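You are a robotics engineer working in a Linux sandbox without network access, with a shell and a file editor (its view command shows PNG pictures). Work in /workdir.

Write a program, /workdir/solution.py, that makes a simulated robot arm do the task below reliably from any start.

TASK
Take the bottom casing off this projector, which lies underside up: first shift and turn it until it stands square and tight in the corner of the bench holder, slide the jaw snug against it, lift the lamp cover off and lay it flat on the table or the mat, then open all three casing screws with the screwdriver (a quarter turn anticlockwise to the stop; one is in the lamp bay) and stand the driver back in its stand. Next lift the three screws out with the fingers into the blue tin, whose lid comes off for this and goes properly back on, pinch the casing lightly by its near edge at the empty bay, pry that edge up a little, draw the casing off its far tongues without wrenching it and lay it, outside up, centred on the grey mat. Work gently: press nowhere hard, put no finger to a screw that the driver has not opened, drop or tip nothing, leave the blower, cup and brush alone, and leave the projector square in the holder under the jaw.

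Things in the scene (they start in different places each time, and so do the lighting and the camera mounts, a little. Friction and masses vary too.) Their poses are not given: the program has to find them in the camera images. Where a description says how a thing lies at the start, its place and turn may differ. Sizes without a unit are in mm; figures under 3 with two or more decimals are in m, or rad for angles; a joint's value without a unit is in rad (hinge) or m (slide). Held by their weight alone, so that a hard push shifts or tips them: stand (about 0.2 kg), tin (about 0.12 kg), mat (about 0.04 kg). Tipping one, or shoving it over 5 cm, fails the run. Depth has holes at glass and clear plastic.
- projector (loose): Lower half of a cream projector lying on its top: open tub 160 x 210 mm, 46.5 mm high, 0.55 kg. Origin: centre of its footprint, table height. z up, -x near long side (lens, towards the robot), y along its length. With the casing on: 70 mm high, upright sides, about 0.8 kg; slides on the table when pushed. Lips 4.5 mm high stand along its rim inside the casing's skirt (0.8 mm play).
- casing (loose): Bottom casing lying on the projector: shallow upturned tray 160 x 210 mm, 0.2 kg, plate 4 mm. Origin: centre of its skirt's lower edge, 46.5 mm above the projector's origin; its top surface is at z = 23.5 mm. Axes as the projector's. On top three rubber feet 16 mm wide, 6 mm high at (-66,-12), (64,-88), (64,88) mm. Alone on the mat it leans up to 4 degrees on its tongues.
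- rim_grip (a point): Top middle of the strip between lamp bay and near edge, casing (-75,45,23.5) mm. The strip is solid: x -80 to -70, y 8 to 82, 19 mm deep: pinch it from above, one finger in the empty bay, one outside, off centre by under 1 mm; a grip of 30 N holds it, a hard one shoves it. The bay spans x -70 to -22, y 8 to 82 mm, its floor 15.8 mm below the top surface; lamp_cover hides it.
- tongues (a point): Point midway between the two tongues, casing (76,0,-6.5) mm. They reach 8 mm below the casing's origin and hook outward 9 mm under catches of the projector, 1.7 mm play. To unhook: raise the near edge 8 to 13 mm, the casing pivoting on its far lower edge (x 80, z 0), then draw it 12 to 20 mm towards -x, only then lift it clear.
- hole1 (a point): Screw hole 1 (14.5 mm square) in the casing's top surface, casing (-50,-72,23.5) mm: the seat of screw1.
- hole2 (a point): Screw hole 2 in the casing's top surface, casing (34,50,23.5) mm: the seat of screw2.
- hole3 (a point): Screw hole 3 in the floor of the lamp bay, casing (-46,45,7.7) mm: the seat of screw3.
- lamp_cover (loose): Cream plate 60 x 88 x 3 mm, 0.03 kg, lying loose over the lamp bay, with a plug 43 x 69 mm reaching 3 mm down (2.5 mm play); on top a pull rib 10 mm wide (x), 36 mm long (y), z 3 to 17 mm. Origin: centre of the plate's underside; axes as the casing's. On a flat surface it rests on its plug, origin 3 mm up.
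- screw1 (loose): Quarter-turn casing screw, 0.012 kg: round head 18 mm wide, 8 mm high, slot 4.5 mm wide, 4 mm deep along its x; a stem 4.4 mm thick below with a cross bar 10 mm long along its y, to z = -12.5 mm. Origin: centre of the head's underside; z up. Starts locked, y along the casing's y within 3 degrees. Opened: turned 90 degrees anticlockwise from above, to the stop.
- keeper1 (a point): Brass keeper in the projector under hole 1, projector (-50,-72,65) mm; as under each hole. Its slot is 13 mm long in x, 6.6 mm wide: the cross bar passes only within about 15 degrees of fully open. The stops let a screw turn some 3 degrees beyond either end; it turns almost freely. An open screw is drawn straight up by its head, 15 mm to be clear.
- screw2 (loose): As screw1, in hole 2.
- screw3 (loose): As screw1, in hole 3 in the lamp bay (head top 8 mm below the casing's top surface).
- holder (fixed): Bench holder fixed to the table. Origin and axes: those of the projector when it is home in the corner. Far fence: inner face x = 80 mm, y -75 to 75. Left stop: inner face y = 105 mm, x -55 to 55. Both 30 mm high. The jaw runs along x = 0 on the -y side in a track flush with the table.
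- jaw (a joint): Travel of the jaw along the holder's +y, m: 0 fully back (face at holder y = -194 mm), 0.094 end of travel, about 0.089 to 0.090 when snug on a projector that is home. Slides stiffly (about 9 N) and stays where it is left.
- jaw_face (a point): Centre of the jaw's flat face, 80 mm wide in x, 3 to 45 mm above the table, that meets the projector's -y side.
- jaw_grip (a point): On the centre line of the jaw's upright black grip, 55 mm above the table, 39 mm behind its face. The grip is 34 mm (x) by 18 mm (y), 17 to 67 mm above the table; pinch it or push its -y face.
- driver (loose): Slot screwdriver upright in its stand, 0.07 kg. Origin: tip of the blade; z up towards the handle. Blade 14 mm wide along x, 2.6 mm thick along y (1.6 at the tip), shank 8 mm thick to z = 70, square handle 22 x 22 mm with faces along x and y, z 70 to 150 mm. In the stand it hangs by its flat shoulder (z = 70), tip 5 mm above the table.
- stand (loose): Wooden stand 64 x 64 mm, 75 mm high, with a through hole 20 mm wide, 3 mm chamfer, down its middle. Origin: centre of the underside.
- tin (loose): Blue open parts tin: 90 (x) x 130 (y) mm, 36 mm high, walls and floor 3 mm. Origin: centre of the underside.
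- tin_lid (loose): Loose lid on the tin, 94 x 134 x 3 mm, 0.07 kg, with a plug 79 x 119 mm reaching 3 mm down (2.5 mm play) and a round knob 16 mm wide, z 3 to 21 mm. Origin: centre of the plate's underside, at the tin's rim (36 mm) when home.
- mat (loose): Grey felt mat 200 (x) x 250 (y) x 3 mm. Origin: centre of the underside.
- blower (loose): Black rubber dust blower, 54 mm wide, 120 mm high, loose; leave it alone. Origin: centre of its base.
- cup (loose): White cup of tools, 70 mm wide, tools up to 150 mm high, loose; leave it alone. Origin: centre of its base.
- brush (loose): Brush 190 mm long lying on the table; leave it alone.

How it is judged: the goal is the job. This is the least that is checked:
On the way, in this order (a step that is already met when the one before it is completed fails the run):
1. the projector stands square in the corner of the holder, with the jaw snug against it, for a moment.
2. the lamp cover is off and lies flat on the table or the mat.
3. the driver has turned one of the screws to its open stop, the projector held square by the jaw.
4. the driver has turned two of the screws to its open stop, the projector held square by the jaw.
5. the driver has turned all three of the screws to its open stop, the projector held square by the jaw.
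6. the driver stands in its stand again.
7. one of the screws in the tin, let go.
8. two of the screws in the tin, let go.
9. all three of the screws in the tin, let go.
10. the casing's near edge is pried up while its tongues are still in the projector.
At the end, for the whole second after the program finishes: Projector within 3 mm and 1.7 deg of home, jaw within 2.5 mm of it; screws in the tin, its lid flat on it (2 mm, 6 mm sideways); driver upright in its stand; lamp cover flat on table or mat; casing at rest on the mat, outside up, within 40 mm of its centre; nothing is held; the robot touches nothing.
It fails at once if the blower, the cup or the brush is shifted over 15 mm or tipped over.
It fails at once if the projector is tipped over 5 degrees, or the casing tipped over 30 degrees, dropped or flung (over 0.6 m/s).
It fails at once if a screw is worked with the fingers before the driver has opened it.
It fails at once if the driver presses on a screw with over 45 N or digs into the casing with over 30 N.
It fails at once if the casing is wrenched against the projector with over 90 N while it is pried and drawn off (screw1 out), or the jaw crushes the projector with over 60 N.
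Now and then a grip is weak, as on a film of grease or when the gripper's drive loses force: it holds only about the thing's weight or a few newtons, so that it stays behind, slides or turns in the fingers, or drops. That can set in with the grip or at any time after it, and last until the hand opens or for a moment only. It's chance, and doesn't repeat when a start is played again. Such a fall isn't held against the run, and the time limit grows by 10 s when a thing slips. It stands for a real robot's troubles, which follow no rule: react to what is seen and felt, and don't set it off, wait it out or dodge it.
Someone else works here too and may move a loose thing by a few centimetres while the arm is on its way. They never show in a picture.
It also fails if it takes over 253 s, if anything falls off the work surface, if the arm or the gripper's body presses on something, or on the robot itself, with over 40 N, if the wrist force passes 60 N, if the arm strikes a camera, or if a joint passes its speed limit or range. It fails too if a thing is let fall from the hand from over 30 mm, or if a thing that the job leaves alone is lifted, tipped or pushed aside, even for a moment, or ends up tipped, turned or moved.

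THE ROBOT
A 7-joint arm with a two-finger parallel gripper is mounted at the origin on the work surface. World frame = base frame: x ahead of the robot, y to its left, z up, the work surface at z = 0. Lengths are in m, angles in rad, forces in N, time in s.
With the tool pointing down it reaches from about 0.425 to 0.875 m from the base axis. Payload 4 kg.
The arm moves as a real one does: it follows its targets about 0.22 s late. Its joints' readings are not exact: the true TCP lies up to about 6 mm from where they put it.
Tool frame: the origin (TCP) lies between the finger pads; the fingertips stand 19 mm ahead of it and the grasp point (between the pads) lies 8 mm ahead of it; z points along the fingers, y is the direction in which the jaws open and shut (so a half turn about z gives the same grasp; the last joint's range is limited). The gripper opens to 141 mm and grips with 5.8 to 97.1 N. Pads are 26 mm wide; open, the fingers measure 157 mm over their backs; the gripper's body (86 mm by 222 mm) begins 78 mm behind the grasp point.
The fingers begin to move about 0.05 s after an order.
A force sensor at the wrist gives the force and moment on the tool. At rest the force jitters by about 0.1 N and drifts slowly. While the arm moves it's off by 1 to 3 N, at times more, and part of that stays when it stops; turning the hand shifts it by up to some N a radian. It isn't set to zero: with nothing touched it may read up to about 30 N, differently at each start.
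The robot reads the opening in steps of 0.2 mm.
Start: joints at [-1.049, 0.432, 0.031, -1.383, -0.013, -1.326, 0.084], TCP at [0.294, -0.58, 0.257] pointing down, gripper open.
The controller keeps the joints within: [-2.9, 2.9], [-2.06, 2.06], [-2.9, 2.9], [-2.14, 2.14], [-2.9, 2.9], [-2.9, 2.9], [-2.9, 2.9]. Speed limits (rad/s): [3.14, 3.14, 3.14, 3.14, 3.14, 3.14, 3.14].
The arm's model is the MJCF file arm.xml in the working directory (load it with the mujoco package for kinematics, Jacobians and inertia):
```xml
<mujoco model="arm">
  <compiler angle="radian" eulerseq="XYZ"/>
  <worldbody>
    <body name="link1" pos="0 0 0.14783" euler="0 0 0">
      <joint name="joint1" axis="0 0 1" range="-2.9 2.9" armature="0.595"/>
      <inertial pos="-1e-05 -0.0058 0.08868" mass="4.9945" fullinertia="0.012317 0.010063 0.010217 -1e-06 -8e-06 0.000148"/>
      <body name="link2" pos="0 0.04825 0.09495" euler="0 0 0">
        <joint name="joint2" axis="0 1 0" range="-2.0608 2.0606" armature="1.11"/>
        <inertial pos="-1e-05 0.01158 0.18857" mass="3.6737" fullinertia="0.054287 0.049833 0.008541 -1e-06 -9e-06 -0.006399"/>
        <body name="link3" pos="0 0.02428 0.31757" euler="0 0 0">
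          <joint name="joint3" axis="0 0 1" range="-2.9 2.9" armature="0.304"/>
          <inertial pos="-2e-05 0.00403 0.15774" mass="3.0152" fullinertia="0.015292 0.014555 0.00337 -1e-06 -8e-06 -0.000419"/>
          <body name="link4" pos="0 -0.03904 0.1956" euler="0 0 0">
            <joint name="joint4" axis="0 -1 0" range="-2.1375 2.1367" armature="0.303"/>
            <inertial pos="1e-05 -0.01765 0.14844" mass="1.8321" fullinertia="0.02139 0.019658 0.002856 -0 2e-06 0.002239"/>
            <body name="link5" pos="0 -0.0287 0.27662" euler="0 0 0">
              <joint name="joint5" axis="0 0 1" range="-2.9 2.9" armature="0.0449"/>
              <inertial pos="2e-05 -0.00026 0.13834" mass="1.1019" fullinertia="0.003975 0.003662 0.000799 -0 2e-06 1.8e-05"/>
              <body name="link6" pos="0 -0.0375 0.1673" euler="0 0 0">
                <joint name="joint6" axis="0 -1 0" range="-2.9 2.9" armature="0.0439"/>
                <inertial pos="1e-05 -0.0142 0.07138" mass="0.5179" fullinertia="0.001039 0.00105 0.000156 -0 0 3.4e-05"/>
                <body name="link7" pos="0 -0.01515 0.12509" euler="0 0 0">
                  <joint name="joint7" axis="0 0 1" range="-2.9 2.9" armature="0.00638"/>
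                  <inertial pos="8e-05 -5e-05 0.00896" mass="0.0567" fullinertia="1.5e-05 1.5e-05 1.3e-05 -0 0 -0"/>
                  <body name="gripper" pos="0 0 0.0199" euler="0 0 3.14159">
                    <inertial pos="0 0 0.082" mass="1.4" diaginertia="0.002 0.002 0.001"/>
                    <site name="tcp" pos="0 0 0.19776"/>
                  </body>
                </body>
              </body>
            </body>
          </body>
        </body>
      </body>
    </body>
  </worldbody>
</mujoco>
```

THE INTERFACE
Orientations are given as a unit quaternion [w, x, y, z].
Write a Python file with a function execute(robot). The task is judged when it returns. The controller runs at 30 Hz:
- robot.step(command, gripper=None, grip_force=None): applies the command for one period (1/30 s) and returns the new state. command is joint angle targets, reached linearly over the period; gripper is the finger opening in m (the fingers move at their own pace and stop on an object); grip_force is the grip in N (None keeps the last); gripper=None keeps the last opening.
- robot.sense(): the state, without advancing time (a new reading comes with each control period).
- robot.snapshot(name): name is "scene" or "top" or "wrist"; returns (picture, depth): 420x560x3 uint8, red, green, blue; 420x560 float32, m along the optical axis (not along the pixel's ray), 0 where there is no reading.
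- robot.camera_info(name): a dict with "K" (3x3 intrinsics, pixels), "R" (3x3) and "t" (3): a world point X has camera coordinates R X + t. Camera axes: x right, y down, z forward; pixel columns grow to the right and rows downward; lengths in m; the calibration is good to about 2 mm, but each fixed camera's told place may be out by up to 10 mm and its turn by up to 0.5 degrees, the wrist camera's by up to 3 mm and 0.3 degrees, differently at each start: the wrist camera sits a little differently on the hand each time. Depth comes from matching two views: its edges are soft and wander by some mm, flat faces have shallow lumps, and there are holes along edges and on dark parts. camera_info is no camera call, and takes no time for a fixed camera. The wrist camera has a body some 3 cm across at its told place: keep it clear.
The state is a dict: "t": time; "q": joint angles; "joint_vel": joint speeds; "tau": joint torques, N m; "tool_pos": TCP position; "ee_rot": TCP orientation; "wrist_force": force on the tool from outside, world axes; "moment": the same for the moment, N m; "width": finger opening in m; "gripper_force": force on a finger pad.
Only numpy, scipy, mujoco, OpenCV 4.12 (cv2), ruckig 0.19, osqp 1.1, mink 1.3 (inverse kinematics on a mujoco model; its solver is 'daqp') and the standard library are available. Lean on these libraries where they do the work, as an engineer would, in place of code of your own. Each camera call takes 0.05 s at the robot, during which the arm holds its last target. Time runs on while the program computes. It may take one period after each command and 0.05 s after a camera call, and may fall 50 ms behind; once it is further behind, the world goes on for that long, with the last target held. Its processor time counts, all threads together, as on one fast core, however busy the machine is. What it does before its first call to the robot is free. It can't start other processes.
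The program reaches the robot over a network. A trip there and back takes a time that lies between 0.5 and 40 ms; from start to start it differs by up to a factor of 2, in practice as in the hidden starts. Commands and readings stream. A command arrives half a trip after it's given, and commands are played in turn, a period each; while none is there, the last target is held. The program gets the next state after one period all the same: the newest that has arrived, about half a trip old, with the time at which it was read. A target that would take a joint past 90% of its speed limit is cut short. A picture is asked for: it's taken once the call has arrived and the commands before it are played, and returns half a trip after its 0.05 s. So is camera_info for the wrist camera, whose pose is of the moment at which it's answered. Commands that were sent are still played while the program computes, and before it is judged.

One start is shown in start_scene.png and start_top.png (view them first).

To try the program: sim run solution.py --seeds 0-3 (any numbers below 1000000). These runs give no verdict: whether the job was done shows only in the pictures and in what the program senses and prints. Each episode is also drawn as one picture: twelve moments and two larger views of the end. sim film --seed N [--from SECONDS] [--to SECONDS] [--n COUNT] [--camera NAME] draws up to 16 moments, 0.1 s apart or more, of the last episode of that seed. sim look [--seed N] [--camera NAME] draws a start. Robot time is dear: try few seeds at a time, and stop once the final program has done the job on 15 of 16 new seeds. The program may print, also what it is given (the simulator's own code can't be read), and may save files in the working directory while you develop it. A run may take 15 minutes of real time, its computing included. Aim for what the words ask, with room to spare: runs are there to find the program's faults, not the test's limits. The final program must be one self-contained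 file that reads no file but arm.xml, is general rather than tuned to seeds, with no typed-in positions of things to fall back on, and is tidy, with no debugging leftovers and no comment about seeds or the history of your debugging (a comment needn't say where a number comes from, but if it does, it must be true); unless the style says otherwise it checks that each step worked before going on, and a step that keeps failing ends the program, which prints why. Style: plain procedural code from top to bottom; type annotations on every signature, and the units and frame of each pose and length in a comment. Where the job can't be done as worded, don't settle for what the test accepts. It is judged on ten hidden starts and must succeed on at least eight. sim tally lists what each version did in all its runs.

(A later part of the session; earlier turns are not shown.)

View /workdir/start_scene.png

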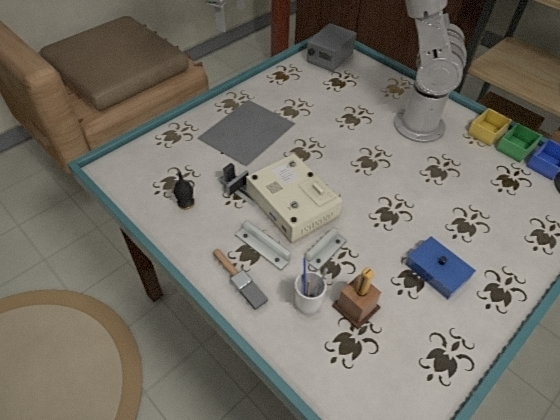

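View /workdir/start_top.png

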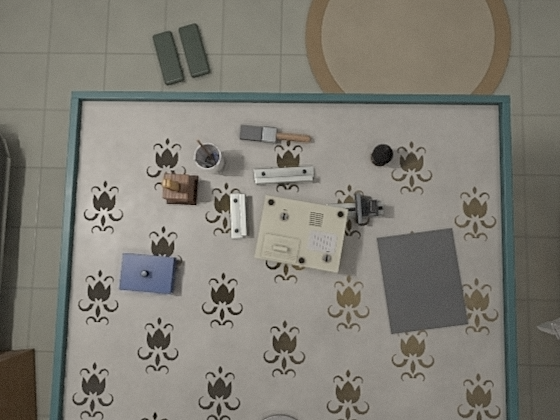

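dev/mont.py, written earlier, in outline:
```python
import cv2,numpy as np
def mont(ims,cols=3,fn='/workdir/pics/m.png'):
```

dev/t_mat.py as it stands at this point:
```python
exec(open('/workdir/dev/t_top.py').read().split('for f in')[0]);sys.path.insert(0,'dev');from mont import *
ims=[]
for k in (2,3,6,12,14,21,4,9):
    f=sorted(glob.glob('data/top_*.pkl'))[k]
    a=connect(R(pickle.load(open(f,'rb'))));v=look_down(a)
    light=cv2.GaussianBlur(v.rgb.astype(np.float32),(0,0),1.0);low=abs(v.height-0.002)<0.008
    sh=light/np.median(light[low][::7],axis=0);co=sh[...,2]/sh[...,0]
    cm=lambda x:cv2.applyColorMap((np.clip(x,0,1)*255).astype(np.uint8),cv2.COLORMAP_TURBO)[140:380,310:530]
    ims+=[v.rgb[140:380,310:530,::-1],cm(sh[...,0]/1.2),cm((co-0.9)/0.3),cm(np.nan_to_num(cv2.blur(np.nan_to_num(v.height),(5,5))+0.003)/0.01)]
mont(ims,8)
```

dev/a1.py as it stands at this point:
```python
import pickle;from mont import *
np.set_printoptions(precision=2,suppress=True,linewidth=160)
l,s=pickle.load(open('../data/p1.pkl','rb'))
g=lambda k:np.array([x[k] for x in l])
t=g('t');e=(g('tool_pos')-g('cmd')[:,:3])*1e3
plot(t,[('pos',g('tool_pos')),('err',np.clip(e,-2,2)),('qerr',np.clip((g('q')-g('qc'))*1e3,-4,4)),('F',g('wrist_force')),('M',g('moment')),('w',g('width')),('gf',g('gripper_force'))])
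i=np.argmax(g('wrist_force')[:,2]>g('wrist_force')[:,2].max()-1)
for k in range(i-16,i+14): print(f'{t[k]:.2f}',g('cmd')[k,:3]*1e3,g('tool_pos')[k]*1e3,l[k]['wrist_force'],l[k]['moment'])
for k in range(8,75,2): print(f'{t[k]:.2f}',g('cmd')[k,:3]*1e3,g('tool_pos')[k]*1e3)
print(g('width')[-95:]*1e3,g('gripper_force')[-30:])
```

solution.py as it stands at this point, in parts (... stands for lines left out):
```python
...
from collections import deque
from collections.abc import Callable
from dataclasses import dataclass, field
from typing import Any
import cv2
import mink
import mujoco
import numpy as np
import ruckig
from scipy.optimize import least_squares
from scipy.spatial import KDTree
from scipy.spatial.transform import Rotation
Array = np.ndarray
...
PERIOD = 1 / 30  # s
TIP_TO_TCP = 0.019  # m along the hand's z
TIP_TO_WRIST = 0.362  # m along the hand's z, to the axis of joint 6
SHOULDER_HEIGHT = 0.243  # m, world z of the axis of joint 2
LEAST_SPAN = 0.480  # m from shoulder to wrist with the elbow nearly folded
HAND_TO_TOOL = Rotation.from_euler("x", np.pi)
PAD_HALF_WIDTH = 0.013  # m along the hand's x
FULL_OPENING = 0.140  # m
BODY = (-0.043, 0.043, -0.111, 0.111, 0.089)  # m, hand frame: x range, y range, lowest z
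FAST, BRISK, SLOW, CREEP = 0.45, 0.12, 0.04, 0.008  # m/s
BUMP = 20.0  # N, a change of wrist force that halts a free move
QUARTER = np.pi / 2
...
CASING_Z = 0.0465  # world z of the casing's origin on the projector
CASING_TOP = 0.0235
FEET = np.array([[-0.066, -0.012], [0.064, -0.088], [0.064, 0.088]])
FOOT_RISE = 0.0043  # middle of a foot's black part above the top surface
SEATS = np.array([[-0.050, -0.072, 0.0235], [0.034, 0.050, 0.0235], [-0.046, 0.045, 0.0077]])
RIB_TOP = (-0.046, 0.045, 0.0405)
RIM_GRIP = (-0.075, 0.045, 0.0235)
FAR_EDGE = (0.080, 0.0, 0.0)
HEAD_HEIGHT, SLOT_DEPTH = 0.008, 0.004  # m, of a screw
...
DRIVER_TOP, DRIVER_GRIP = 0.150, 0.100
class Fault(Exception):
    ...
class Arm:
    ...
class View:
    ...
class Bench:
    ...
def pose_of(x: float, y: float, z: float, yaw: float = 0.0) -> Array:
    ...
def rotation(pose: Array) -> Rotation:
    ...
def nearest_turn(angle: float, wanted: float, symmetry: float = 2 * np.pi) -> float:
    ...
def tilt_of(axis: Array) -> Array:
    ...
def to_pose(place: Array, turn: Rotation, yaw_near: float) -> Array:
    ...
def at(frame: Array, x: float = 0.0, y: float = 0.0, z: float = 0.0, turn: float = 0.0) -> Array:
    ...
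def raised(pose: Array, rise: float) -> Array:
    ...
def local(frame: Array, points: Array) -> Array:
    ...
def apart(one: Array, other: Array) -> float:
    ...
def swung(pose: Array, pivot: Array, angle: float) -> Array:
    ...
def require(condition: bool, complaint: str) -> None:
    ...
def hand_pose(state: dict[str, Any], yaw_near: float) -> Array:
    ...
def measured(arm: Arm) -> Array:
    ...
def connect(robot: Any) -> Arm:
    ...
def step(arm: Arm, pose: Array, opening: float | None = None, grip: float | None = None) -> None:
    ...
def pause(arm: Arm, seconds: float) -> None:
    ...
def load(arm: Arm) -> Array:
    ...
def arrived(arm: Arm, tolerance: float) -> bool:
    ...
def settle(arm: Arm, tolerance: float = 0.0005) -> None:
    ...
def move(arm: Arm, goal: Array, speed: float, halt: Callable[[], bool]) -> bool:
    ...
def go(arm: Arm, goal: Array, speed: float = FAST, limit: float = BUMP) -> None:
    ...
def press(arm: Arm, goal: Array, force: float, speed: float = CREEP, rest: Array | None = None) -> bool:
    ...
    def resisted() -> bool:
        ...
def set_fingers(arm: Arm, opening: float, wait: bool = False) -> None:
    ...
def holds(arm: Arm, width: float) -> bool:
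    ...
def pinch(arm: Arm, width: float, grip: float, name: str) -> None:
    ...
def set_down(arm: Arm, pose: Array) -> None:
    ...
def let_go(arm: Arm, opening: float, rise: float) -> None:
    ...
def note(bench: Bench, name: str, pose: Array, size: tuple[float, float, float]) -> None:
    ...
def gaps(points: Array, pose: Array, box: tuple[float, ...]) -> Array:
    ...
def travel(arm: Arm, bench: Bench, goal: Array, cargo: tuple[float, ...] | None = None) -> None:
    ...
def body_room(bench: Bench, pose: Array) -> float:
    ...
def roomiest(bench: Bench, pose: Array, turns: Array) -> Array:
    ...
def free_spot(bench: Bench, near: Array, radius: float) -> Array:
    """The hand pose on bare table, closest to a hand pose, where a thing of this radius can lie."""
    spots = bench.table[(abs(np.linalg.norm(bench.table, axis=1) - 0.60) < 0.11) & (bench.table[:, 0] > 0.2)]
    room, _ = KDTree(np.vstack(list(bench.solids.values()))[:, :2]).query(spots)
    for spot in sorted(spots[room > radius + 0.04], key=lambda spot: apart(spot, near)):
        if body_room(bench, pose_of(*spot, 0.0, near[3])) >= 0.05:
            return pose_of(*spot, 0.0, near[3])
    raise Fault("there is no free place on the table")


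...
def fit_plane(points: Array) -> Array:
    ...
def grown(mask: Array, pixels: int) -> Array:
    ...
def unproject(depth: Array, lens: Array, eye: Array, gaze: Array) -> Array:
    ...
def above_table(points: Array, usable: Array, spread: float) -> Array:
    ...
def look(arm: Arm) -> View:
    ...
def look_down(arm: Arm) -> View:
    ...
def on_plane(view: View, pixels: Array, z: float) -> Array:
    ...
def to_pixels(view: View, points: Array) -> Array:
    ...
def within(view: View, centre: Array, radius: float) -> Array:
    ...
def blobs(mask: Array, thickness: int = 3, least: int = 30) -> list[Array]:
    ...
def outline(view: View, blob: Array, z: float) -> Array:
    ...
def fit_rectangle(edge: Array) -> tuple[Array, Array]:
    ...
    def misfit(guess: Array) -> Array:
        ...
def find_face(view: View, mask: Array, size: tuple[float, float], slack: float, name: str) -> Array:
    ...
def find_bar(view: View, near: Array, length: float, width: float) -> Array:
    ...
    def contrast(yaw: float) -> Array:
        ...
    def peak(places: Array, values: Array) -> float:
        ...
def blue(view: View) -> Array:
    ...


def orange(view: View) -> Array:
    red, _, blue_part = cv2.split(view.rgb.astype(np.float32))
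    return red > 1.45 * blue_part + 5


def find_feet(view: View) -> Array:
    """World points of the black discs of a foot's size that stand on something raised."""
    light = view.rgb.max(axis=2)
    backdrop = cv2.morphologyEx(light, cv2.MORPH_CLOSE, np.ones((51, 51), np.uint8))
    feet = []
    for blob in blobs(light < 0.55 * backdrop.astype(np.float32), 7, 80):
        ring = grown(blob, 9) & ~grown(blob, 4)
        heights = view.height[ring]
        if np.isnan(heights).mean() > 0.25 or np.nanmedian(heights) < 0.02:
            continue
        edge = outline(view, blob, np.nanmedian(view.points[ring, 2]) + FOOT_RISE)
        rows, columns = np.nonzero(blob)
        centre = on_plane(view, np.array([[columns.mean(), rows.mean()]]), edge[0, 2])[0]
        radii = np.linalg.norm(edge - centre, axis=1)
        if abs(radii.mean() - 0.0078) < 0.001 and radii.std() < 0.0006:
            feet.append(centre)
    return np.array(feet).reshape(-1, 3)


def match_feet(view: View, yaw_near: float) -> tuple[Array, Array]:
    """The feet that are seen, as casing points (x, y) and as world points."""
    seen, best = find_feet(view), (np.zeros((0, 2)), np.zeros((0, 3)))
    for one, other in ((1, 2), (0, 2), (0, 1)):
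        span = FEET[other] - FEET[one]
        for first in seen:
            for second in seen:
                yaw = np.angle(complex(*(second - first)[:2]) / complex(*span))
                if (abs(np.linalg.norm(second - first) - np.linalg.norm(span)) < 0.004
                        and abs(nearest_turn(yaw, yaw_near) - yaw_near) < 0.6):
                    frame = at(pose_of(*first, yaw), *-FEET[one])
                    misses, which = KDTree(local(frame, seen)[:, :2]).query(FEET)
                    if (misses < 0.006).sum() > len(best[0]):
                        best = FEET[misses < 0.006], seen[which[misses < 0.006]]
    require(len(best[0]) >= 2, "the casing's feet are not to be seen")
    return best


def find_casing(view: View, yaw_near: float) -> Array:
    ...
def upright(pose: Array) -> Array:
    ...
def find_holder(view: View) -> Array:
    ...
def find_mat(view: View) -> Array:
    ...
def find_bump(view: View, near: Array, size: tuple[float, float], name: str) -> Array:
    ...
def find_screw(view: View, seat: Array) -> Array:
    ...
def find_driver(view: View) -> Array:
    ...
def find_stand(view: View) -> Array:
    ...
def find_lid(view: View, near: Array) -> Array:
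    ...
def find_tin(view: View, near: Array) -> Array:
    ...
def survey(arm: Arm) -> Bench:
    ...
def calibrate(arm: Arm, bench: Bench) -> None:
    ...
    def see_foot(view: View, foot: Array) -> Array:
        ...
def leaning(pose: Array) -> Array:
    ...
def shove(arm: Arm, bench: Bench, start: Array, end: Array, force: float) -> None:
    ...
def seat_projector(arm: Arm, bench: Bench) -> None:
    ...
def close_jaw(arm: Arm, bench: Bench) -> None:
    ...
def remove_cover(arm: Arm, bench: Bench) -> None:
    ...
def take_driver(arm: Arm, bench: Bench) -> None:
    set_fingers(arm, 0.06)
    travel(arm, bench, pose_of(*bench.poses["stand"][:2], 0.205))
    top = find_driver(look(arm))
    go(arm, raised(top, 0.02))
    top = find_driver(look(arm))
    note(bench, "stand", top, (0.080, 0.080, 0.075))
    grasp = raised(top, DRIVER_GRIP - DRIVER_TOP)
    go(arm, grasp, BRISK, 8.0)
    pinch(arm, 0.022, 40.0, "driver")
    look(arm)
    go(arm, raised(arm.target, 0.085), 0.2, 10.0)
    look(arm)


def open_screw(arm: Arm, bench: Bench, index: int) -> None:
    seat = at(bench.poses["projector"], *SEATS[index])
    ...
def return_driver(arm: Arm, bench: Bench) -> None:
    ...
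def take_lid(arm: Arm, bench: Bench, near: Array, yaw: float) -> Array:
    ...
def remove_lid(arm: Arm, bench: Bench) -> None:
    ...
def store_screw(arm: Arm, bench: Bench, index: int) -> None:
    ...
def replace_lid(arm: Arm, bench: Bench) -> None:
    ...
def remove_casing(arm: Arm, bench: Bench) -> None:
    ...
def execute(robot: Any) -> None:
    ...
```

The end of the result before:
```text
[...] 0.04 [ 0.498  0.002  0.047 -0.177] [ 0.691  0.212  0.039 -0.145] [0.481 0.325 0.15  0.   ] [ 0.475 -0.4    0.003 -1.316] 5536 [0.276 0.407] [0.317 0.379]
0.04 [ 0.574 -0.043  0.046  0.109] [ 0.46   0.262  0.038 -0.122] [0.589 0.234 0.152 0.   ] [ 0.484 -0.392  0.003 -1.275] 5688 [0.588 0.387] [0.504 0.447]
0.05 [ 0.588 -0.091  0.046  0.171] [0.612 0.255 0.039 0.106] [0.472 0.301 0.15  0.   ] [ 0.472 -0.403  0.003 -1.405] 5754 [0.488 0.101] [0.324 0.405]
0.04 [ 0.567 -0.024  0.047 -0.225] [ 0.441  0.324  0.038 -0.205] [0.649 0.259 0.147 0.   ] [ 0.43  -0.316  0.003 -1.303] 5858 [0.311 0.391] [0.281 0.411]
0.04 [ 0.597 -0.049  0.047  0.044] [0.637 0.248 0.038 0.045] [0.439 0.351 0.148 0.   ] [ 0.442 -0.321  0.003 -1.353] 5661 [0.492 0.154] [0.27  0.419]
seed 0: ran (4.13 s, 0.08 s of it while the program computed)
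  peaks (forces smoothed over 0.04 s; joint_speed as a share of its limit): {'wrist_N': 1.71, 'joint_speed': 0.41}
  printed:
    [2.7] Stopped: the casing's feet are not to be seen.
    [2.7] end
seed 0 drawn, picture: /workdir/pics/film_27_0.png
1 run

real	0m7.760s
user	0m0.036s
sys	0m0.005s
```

```bash
cd /workdir; cat > dev/ld.py <<'E'
import sys,glob,pickle,time,os;sys.path[:0]=['/workdir','/workdir/dev'];os.chdir('/workdir')
from solution import *
from mont import *
np.set_printoptions(precision=4,suppress=True,linewidth=170)
def ld(s):
    L,V,T=pickle.load(open(f'data/s{s}.pkl','rb'))
    out=[]
    for v in V:
        w=View(*[v[k] for k in('rgb','points','height','lens','eye','gaze','hand')]);w.t=v['t'];w.fn=v['fn'];out.append(w)
    return L,out
def lab(v,k=''):
    im=v.rgb[...,::-1].copy();cv2.putText(im,f'{k} {v.t:.1f} {v.fn[0]}',(4,410),0,0.6,(0,255,255),1,cv2.LINE_AA);return im
def hm(v,lo=-0.01,hi=0.1):
    z=v.points[...,2];h=cv2.applyColorMap((np.clip(np.nan_to_num(z-lo)/(hi-lo),0,1)*255).astype(np.uint8),cv2.COLORMAP_TURBO);h[np.isnan(z)]=0;return h
def trace(L,a,b):
    L=[x for x in L if a<=x['t']<=b];g=lambda k:np.array([x[k] for x in L])
    H=np.array([hand_pose(x,x['cmd'][3]) for x in L])
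    plot(g('t'),[('pos mm',(H[:,:3]-H[0,:3])*1e3),('yaw',np.degrees(np.c_[H[:,3],g('cmd')[:,3]])),('F',g('wrist_force')-L[0]['wrist_force']),('M',g('moment')-L[0]['moment']),('w',g('width')*1e3),('gf',g('gripper_force'))])
E
python - <<'E'
exec(open('/workdir/dev/ld.py').read())
L,V=ld(0);v=V[-1];print(find_feet(v))
light=v.rgb.max(axis=2);bd=cv2.morphologyEx(light, cv2.MORPH_CLOSE, np.ones((51, 51), np.uint8))
bl=blobs(light < 0.55 * bd.astype(np.float32), 7, 80)
mont([lab(v),hm(v),(sum(bl)*255).astype(np.uint8)])
for blob in bl:
    ring = grown(blob, 9) & ~grown(blob, 4);h=v.height[ring]
    edge = outline(v, blob, np.nanmedian(v.points[ring, 2]) + FOOT_RISE);r=np.linalg.norm(edge-edge.mean(0),axis=1)
    print(blob.sum(),np.isnan(h).mean(),np.nanmedian(h),r.mean(),r.std())
E
```

View /workdir/pics/m.png

```text
[[ 0.6342 -0.1498  0.0747]]
2826 0.0 -5.676951e-05 0.025594994839106777 0.005157569194288052
1442 0.0 0.00080525916 0.02089080947280139 0.009399011751775304
1379 0.021212121212121213 0.00038275387 0.020326610482013018 0.00802745179449931
529 0.2809364548494983 0.00024985394 0.013357479391158418 0.005386970980043002
516 0.0 0.0003927133 0.01069089134461009 0.003103225131292241
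347 0.0 -5.7046844e-05 0.009327726065403861 0.002743826280478104
338 0.0 0.06972214 0.007651587410693005 0.0005263895177308514
326 0.0 0.069952145 0.008205701112792766 0.0009645743151208889
323 0.0 -0.00011975233 0.009470255893708845 0.003762059264500461
300 0.0 -0.0001925989 0.009807684669010384 0.0038902132244065836
279 0.028125 0.069743186 0.008348628968375698 0.0008283751682572263
273 0.0 0.016632326 0.009220048626225117 0.002502069182151009
242 0.0 0.00012521757 0.008993058803643601 0.0027306026630613493
211 0.4984126984126984 0.00038431038 0.009481089490309054 0.0034257777326682
200 1.0 nan 0.0029155840281364356 0.0009972380557254775
198 0.0 0.011438265 0.0077084003104333654 0.002415563552658775
193 0.0 3.1383468e-05 0.008127423375749733 0.0029602932490698426
191 0.0 0.000262375 0.006737761827492831 0.0011228473416169185
180 0.7293103448275862 -0.0004516434 0.0028621812677994715 0.0004612607575505304
171 0.0 -3.937039e-05 0.0062538492089227946 0.0012461541922148313
169 0.0032258064516129032 0.000121573714 0.007980594663385469 0.0027157322031351053
164 0.0 0.0006416055 0.007144340106915208 0.0017992231946730975
164 0.0 0.0062467745 0.006487254639783256 0.0005311104265796286
145 0.0 0.00051295327 0.0063354133824513655 0.0014276417885185364
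131 0.38461538461538464 0.029592516 0.006015928783219165 0.0004144590969431268
<stdin>:9: RuntimeWarning: All-NaN slice encountered
```

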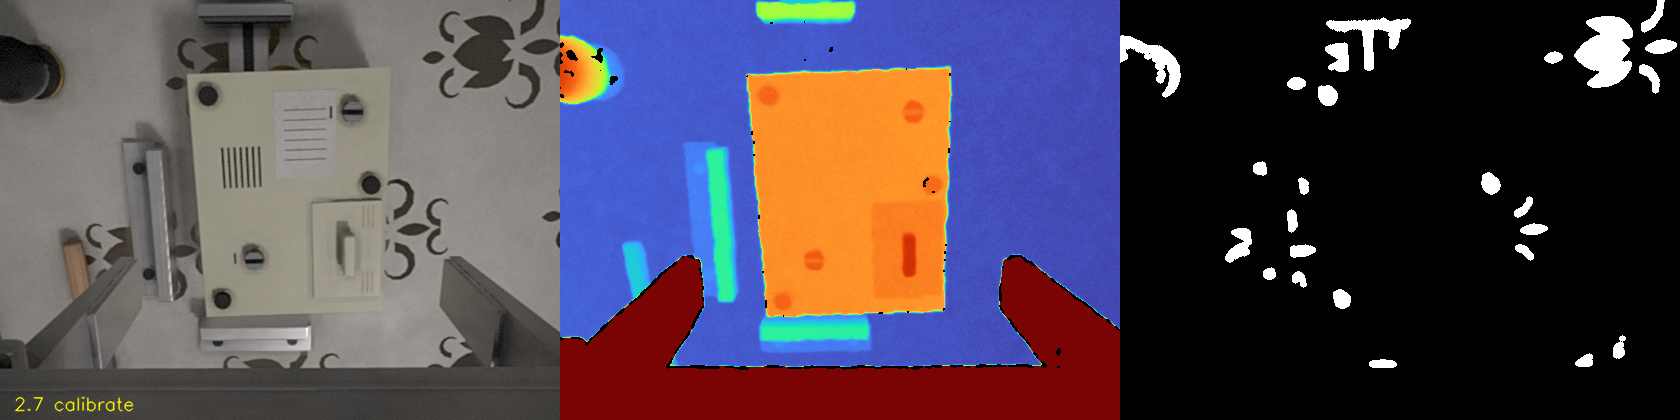

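```bash
cd /workdir; python - <<'E'
s=open('solution.py').read()
a=s.index('def find_feet');b=s.index('def match_feet')
s=s[:a]+'''def find_feet(view: View) -> Array:
    """World points of the black discs of a foot's size that stand on something raised."""
    light = cv2.GaussianBlur(view.rgb.mean(axis=2, dtype=np.float32), (0, 0), 0.7)
    backdrop = cv2.morphologyEx(light, cv2.MORPH_CLOSE, np.ones((51, 51), np.uint8))
    feet = []
    for blob in blobs((light < 0.6 * backdrop) & grown(view.height > 0.02, 3), 9, 80):
        ring = grown(blob, 9) & ~grown(blob, 4)
        if np.isnan(view.height[ring]).mean() > 0.25:
            continue
        black, cream = np.percentile(light[blob], 30), np.median(backdrop[blob])
        for disc in blobs(blob & (light < black + 0.2 * (cream - black)), 7, 80)[:1]:
            z = np.nanmedian(view.points[ring, 2]) + FOOT_RISE
            rows, columns = np.nonzero(disc)
            centre = on_plane(view, np.array([[columns.mean(), rows.mean()]]), z)[0]
            radii = np.linalg.norm(outline(view, disc, z) - centre, axis=1)
            if abs(radii.mean() - 0.0072) < 0.001 and radii.std() < 0.0007:
                feet.append(centre)
    return np.array(feet).reshape(-1, 3)


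'''+s[b:]
s=s.replace('- 0.60) < 0.11','- 0.59) < 0.115').replace('room > radius + 0.04','room > radius + 0.025')
open('solution.py','w').write(s)
exec(open('/workdir/dev/ld.py').read())
L,V=ld(0);v=V[-1];t=time.time();print(find_feet(v),time.time()-t,find_casing(v,0))
l,S=pickle.load(open('data/p1.pkl','rb'))
for x in S[2:]:
    c=x['c'];eye=-c['R'].T@c['t'];P=unproject(x['dp'],c['K'],eye,c['R'].T);h=hand_pose(x['s'],0)
    v=View(x['im'],P,above_table(P,~grown(P[...,2]>h[2]-0.003,4),0.012),c['K'],eye,c['R'].T,h)
    print(find_feet(v).ravel()*1e3)
    for n,f in dict(holder=lambda:find_holder(v),driver=lambda:find_driver(v),stand=lambda:find_stand(v),lid=lambda:find_lid(v,h),rib=lambda:find_bump(v,h,(.01,.036),''),mat=lambda:find_mat(v),screw=lambda:find_screw(v,pose_of(0.61,-0.011,0.07))).items():
        try: t=time.time();print('    ',n,f(),round(time.time()-t,3))
        except Fault as e: pass
E
```

```text
[[ 0.634  -0.1497  0.0746]
 [ 0.508  -0.0687  0.0742]
 [ 0.6415  0.0253  0.0748]] 0.033980607986450195 [ 0.5742 -0.0595  0.0466 -0.0428  0.0001 -0.0059]
[ 631.936  -150.3558   73.9564  639.4101   24.8882   74.711   505.6602  -68.8917   74.1209]
     holder [ 0.6106 -0.0274  0.0003 -0.0685  0.      0.    ] 0.018
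     rib [ 0.5282 -0.0136  0.0869 -0.0377  0.      0.    ] 0.028
     screw [ 0.6079 -0.0112  0.0785 -0.046   0.      0.    ] 0.026
[ 639.3581   24.4865   74.6126  631.7656 -150.2661   73.886 ]
     rib [ 0.528  -0.0133  0.0868 -0.0485  0.      0.    ] 0.021
     screw [ 0.6074 -0.0114  0.0782 -0.0517  0.      0.    ] 0.023
[639.6416  25.0744  74.3903]
     holder [ 0.6107 -0.0269  0.0001 -0.0691  0.      0.    ] 0.019
     screw [ 0.608  -0.0109  0.0781 -0.0482  0.      0.    ] 0.023
[508.1191 -67.9915  73.6064]
     rib [ 0.5298 -0.0122  0.0864 -0.0377  0.      0.    ] 0.023
     screw [ 0.6096 -0.0099  0.0781 -0.036   0.      0.    ] 0.023
[640.2354  23.3302  74.2545]
     rib [ 0.5293 -0.0136  0.087  -0.0164  0.      0.    ] 0.024
     screw [ 0.6096 -0.0129  0.0781 -0.036   0.      0.    ] 0.023
[640.2744  23.3302  74.3396]
     rib [ 0.5293 -0.0133  0.087  -0.0262  0.      0.    ] 0.019
[640.2911  22.974   74.4937 506.8699 -70.7476  74.7383]
     holder [ 0.6116 -0.0287  0.0002 -0.067   0.      0.    ] 0.017
     rib [ 0.5293 -0.0138  0.087  -0.0184  0.      0.    ] 0.024
     screw [ 0.6093 -0.0132  0.0784 -0.032   0.      0.    ] 0.026
[]
     driver [0.5845 0.2557 0.1546 0.3245 0.     0.    ] 0.025
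     stand [0.5835 0.2572 0.075  0.0002 0.     0.    ] 0.01
[]
     driver [0.584  0.2584 0.1545 0.3238 0.     0.    ] 0.025
     stand [0.5837 0.257  0.075  1.5663 0.     0.    ] 0.011
[]
     lid [ 0.4364  0.3875  0.0391 -0.166   0.0051 -0.0015] 0.047
[ 629.5981 -152.3356   74.5198]
     rib [ 0.6033 -0.2173  0.0448  1.5148  0.      0.    ] 0.017
     screw [ 0.6061 -0.0127  0.0787 -0.0429  0.      0.    ] 0.017
[]
     mat [ 0.4774 -0.3885  0.003  -1.2675  0.      0.    ] 0.009
[504.5287 -67.095   74.3466]
     rib [ 0.5264 -0.011   0.0872 -0.0273  0.      0.    ] 0.011
[]
[]
numpy/_core/fromnumeric.py:3860: RuntimeWarning: Mean of empty slice.
  return _methods._mean(a, axis=axis, dtype=dtype,
numpy/_core/_methods.py:144: RuntimeWarning: invalid value encountered in divide
  ret = ret.dtype.type(ret / rcount)
```

```bash
cd /workdir; time dev/go.sh 0
```

```text
seed 0: stopped at 93.51 s: the program stopped with an error, or used up its computing time (93.51 s, 0.29 s of it while the program computed)
  peaks (forces smoothed over 0.04 s; joint_speed as a share of its limit): {'wrist_N': 21.01, 'joint_speed': 0.87}
  printed:
    Traceback (most recent call last):
      File "/workdir/dev/run.py", line 1006, in execute
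        _pk.dump((_LOG,_VIEWS,_TXT),open(f'/workdir/data/run_{_time.time_ns()}.pkl','wb'))
        ~~~~~~~~^^^^^^^^^^^^^^^^^^^^^^^^^^^^^^^^^^^^^^^^^^^^^^^^^^^^^^^^^^^^^^^^^^^^^^^^^^
    OSError: [Errno 27] File too large
    [13.4] calib [[  -1.2191    0.949  -135.6529]  [  -1.1026    0.4235  -30.8931]] 0.0000 0.9953 3
    [14.7] seat -36.8400 -35.7031 1.4052
    [19.9] shove [-0.7084  0.0485 -0.0996]
    [26.8] shove [1.633  0.1264 0.3809]
    [29.9] seat 0.3743 0.9045 -0.1932
    [37.5] shove [1.5553 0.3171 0.5408]
    [45.9] cover down 0.0079
    [47.5] cover [ 0.3149  0.3589  0.0201 -0.0451  0.      0.    ]
    [57.5] screw 1 [-1.1261  1.0027  8.0889] 0.5435
    [60.1] depth -3.7226
    [63.9] turn False 117.9999
    [65.9] after [-0.2398  0.8205  7.9793] 0.9178
    [68.7] screw 2 [-1.7739  1.4702  7.8955] 1.5524
    [71.2] depth -3.7808
    [75.0] turn False 119.0087
    [76.8] after [-0.696   0.5879  7.8934] 1.0250
    [80.0] screw 0 [-2.3217  1.1919  8.1197] -1.0554
    [82.5] depth -3.7228
    [86.3] turn False 116.4010
    [88.1] after [-1.6931  0.0012  8.0171] -1.7749
    [93.5] Stopped: the hand met something on its way.
    [93.5] end
seed 0 drawn, picture: /workdir/pics/film_28_0.png
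1 run

real	2m14.201s
user	0m0.052s
sys	0m0.003s
```

```bash
cd /workdir; ls -la data | grep s0; sim film --seed 0 --from 47 --to 62 --n 12
```

View /workdir/pics/film_28_0.png

```text
-rw-r--r-- 1 agent agent 67108864 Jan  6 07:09 s0.pkl
picture: /workdir/pics/part_0_0.png
```

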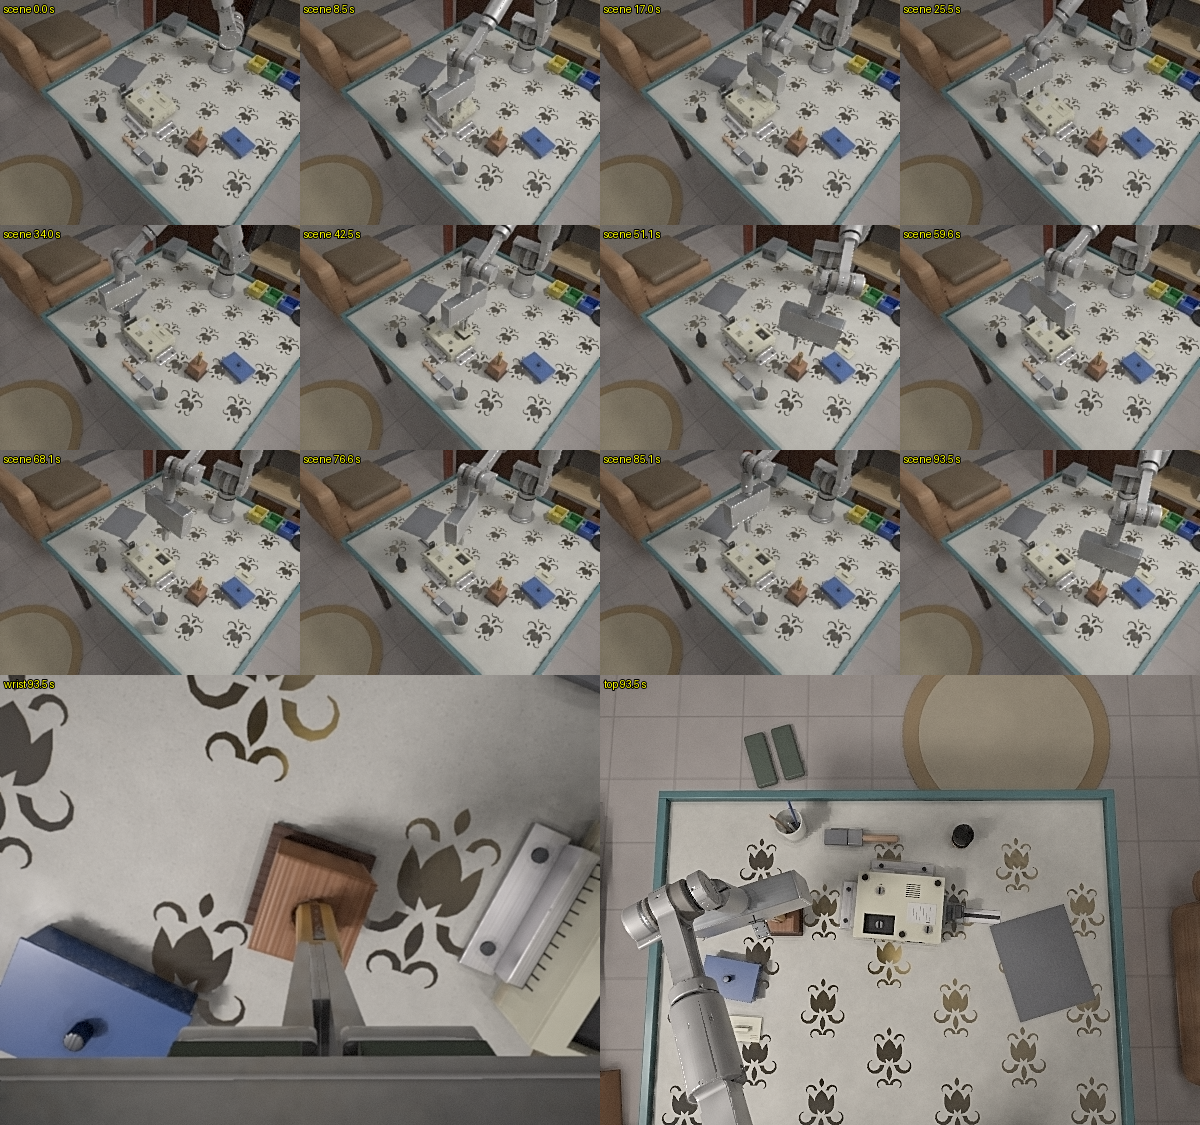

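```bash
cd /workdir; python - <<'E'
s=open('dev/wrap.py').read()
a=s.index("    _pk.dump((_LOG")
s=s[:a]+'''    import os
    d=f'/workdir/data/run_{_time.time_ns()}';os.mkdir(d)
    _pk.dump((_LOG,_TXT),open(d+'/log.pkl','wb'))
    for i,v in enumerate(_VIEWS): _pk.dump(v,open(d+f'/v{i:03d}.pkl','wb'))
'''
open('dev/wrap.py','w').write(s)
s=open('dev/ld.py').read()
s=s.replace("L,V,T=pickle.load(open(f'data/s{s}.pkl','rb'))","L,T=pickle.load(open(f'data/s{s}/log.pkl','rb'));V=[pickle.load(open(f,'rb')) for f in sorted(glob.glob(f'data/s{s}/v*.pkl'))]")
open('dev/ld.py','w').write(s)
s=open('solution.py').read()
s=s.replace('''0.2, 10.0)
    look(arm)
''','''0.2, 10.0)
    look(arm)
    if not holds(arm, 0.022):
        print("again")
        take_driver(arm, bench)
''')
open('solution.py','w').write(s)
E
cat > dev/go.sh <<'E'
#!/bin/bash
# usage: go.sh "seeds" [extra.py]
cd /workdir; cat solution.py dev/wrap.py $2 > dev/run.py
for s in $1; do sim run dev/run.py --seeds $s | grep -v '^1 run'; f=$(ls -dt data/run_* 2>/dev/null| head -1); [ -n "$f" ] && rm -rf data/s$s && mv $f data/s$s; done
E
rm data/s0.pkl; time dev/go.sh 0
```

```text
seed 0: ran (124.78 s, 0.42 s of it while the program computed)
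  peaks (forces smoothed over 0.04 s; joint_speed as a share of its limit): {'wrist_N': 16.43, 'joint_speed': 0.87}
  printed:
    [13.4] calib [[  -1.2206    0.971  -135.7225]  [  -1.0696    0.4428  -30.9687]] 0.0000 0.9952 3
    [14.7] seat -36.9107 -35.7268 1.3533
    [19.9] shove [-0.8341  0.0701 -0.2254]
    [26.8] shove [1.6186 0.14   0.3656]
    [29.9] seat 0.4317 0.8136 -0.1732
    [37.4] shove [1.3462 0.3345 0.5763]
    [45.9] cover down 0.0079
    [47.6] cover [ 0.3149  0.3584  0.02   -0.0277  0.      0.    ]
    [57.7] screw 1 [-0.7134  1.258   8.3603] 0.9705
    [60.0] depth -1.2213
    [63.8] turn False 118.4393
    [65.9] after [-0.9551 -0.0191  8.2665] 88.5605
    [68.7] screw 2 [-1.4749  1.5191  8.1954] 1.3693
    [70.9] depth -1.0155
    [74.7] turn False 118.8343
    [76.5] after [-1.1441  0.2903  8.2351] 87.8785
    [79.6] screw 0 [-1.4986  0.5369  8.4661] -0.9550
    [81.9] depth -1.2831
    [85.7] turn False 116.5272
    [87.5] after [-2.0817 -0.1115  8.3489] -88.5489
    [94.4] driver down -0.0006
    [96.2] driver [0.0002 0.0001 0.0794 1.8946 0.     0.    ]
    [105.4] lid down 0.0090
    [109.2] pick 1 [-1.7387 -0.2629  7.9588] 87.9968
    [117.5] screw down -0.0002
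    [121.4] pick 2 [-2.3967  1.1321  8.0424] 87.9946
    [123.3] Stopped: the screw is caught in its keeper.
    [123.3] end
seed 0 drawn, picture: /workdir/pics/film_29_0.png

real	2m38.554s
user	0m0.038s
sys	0m0.010s
```

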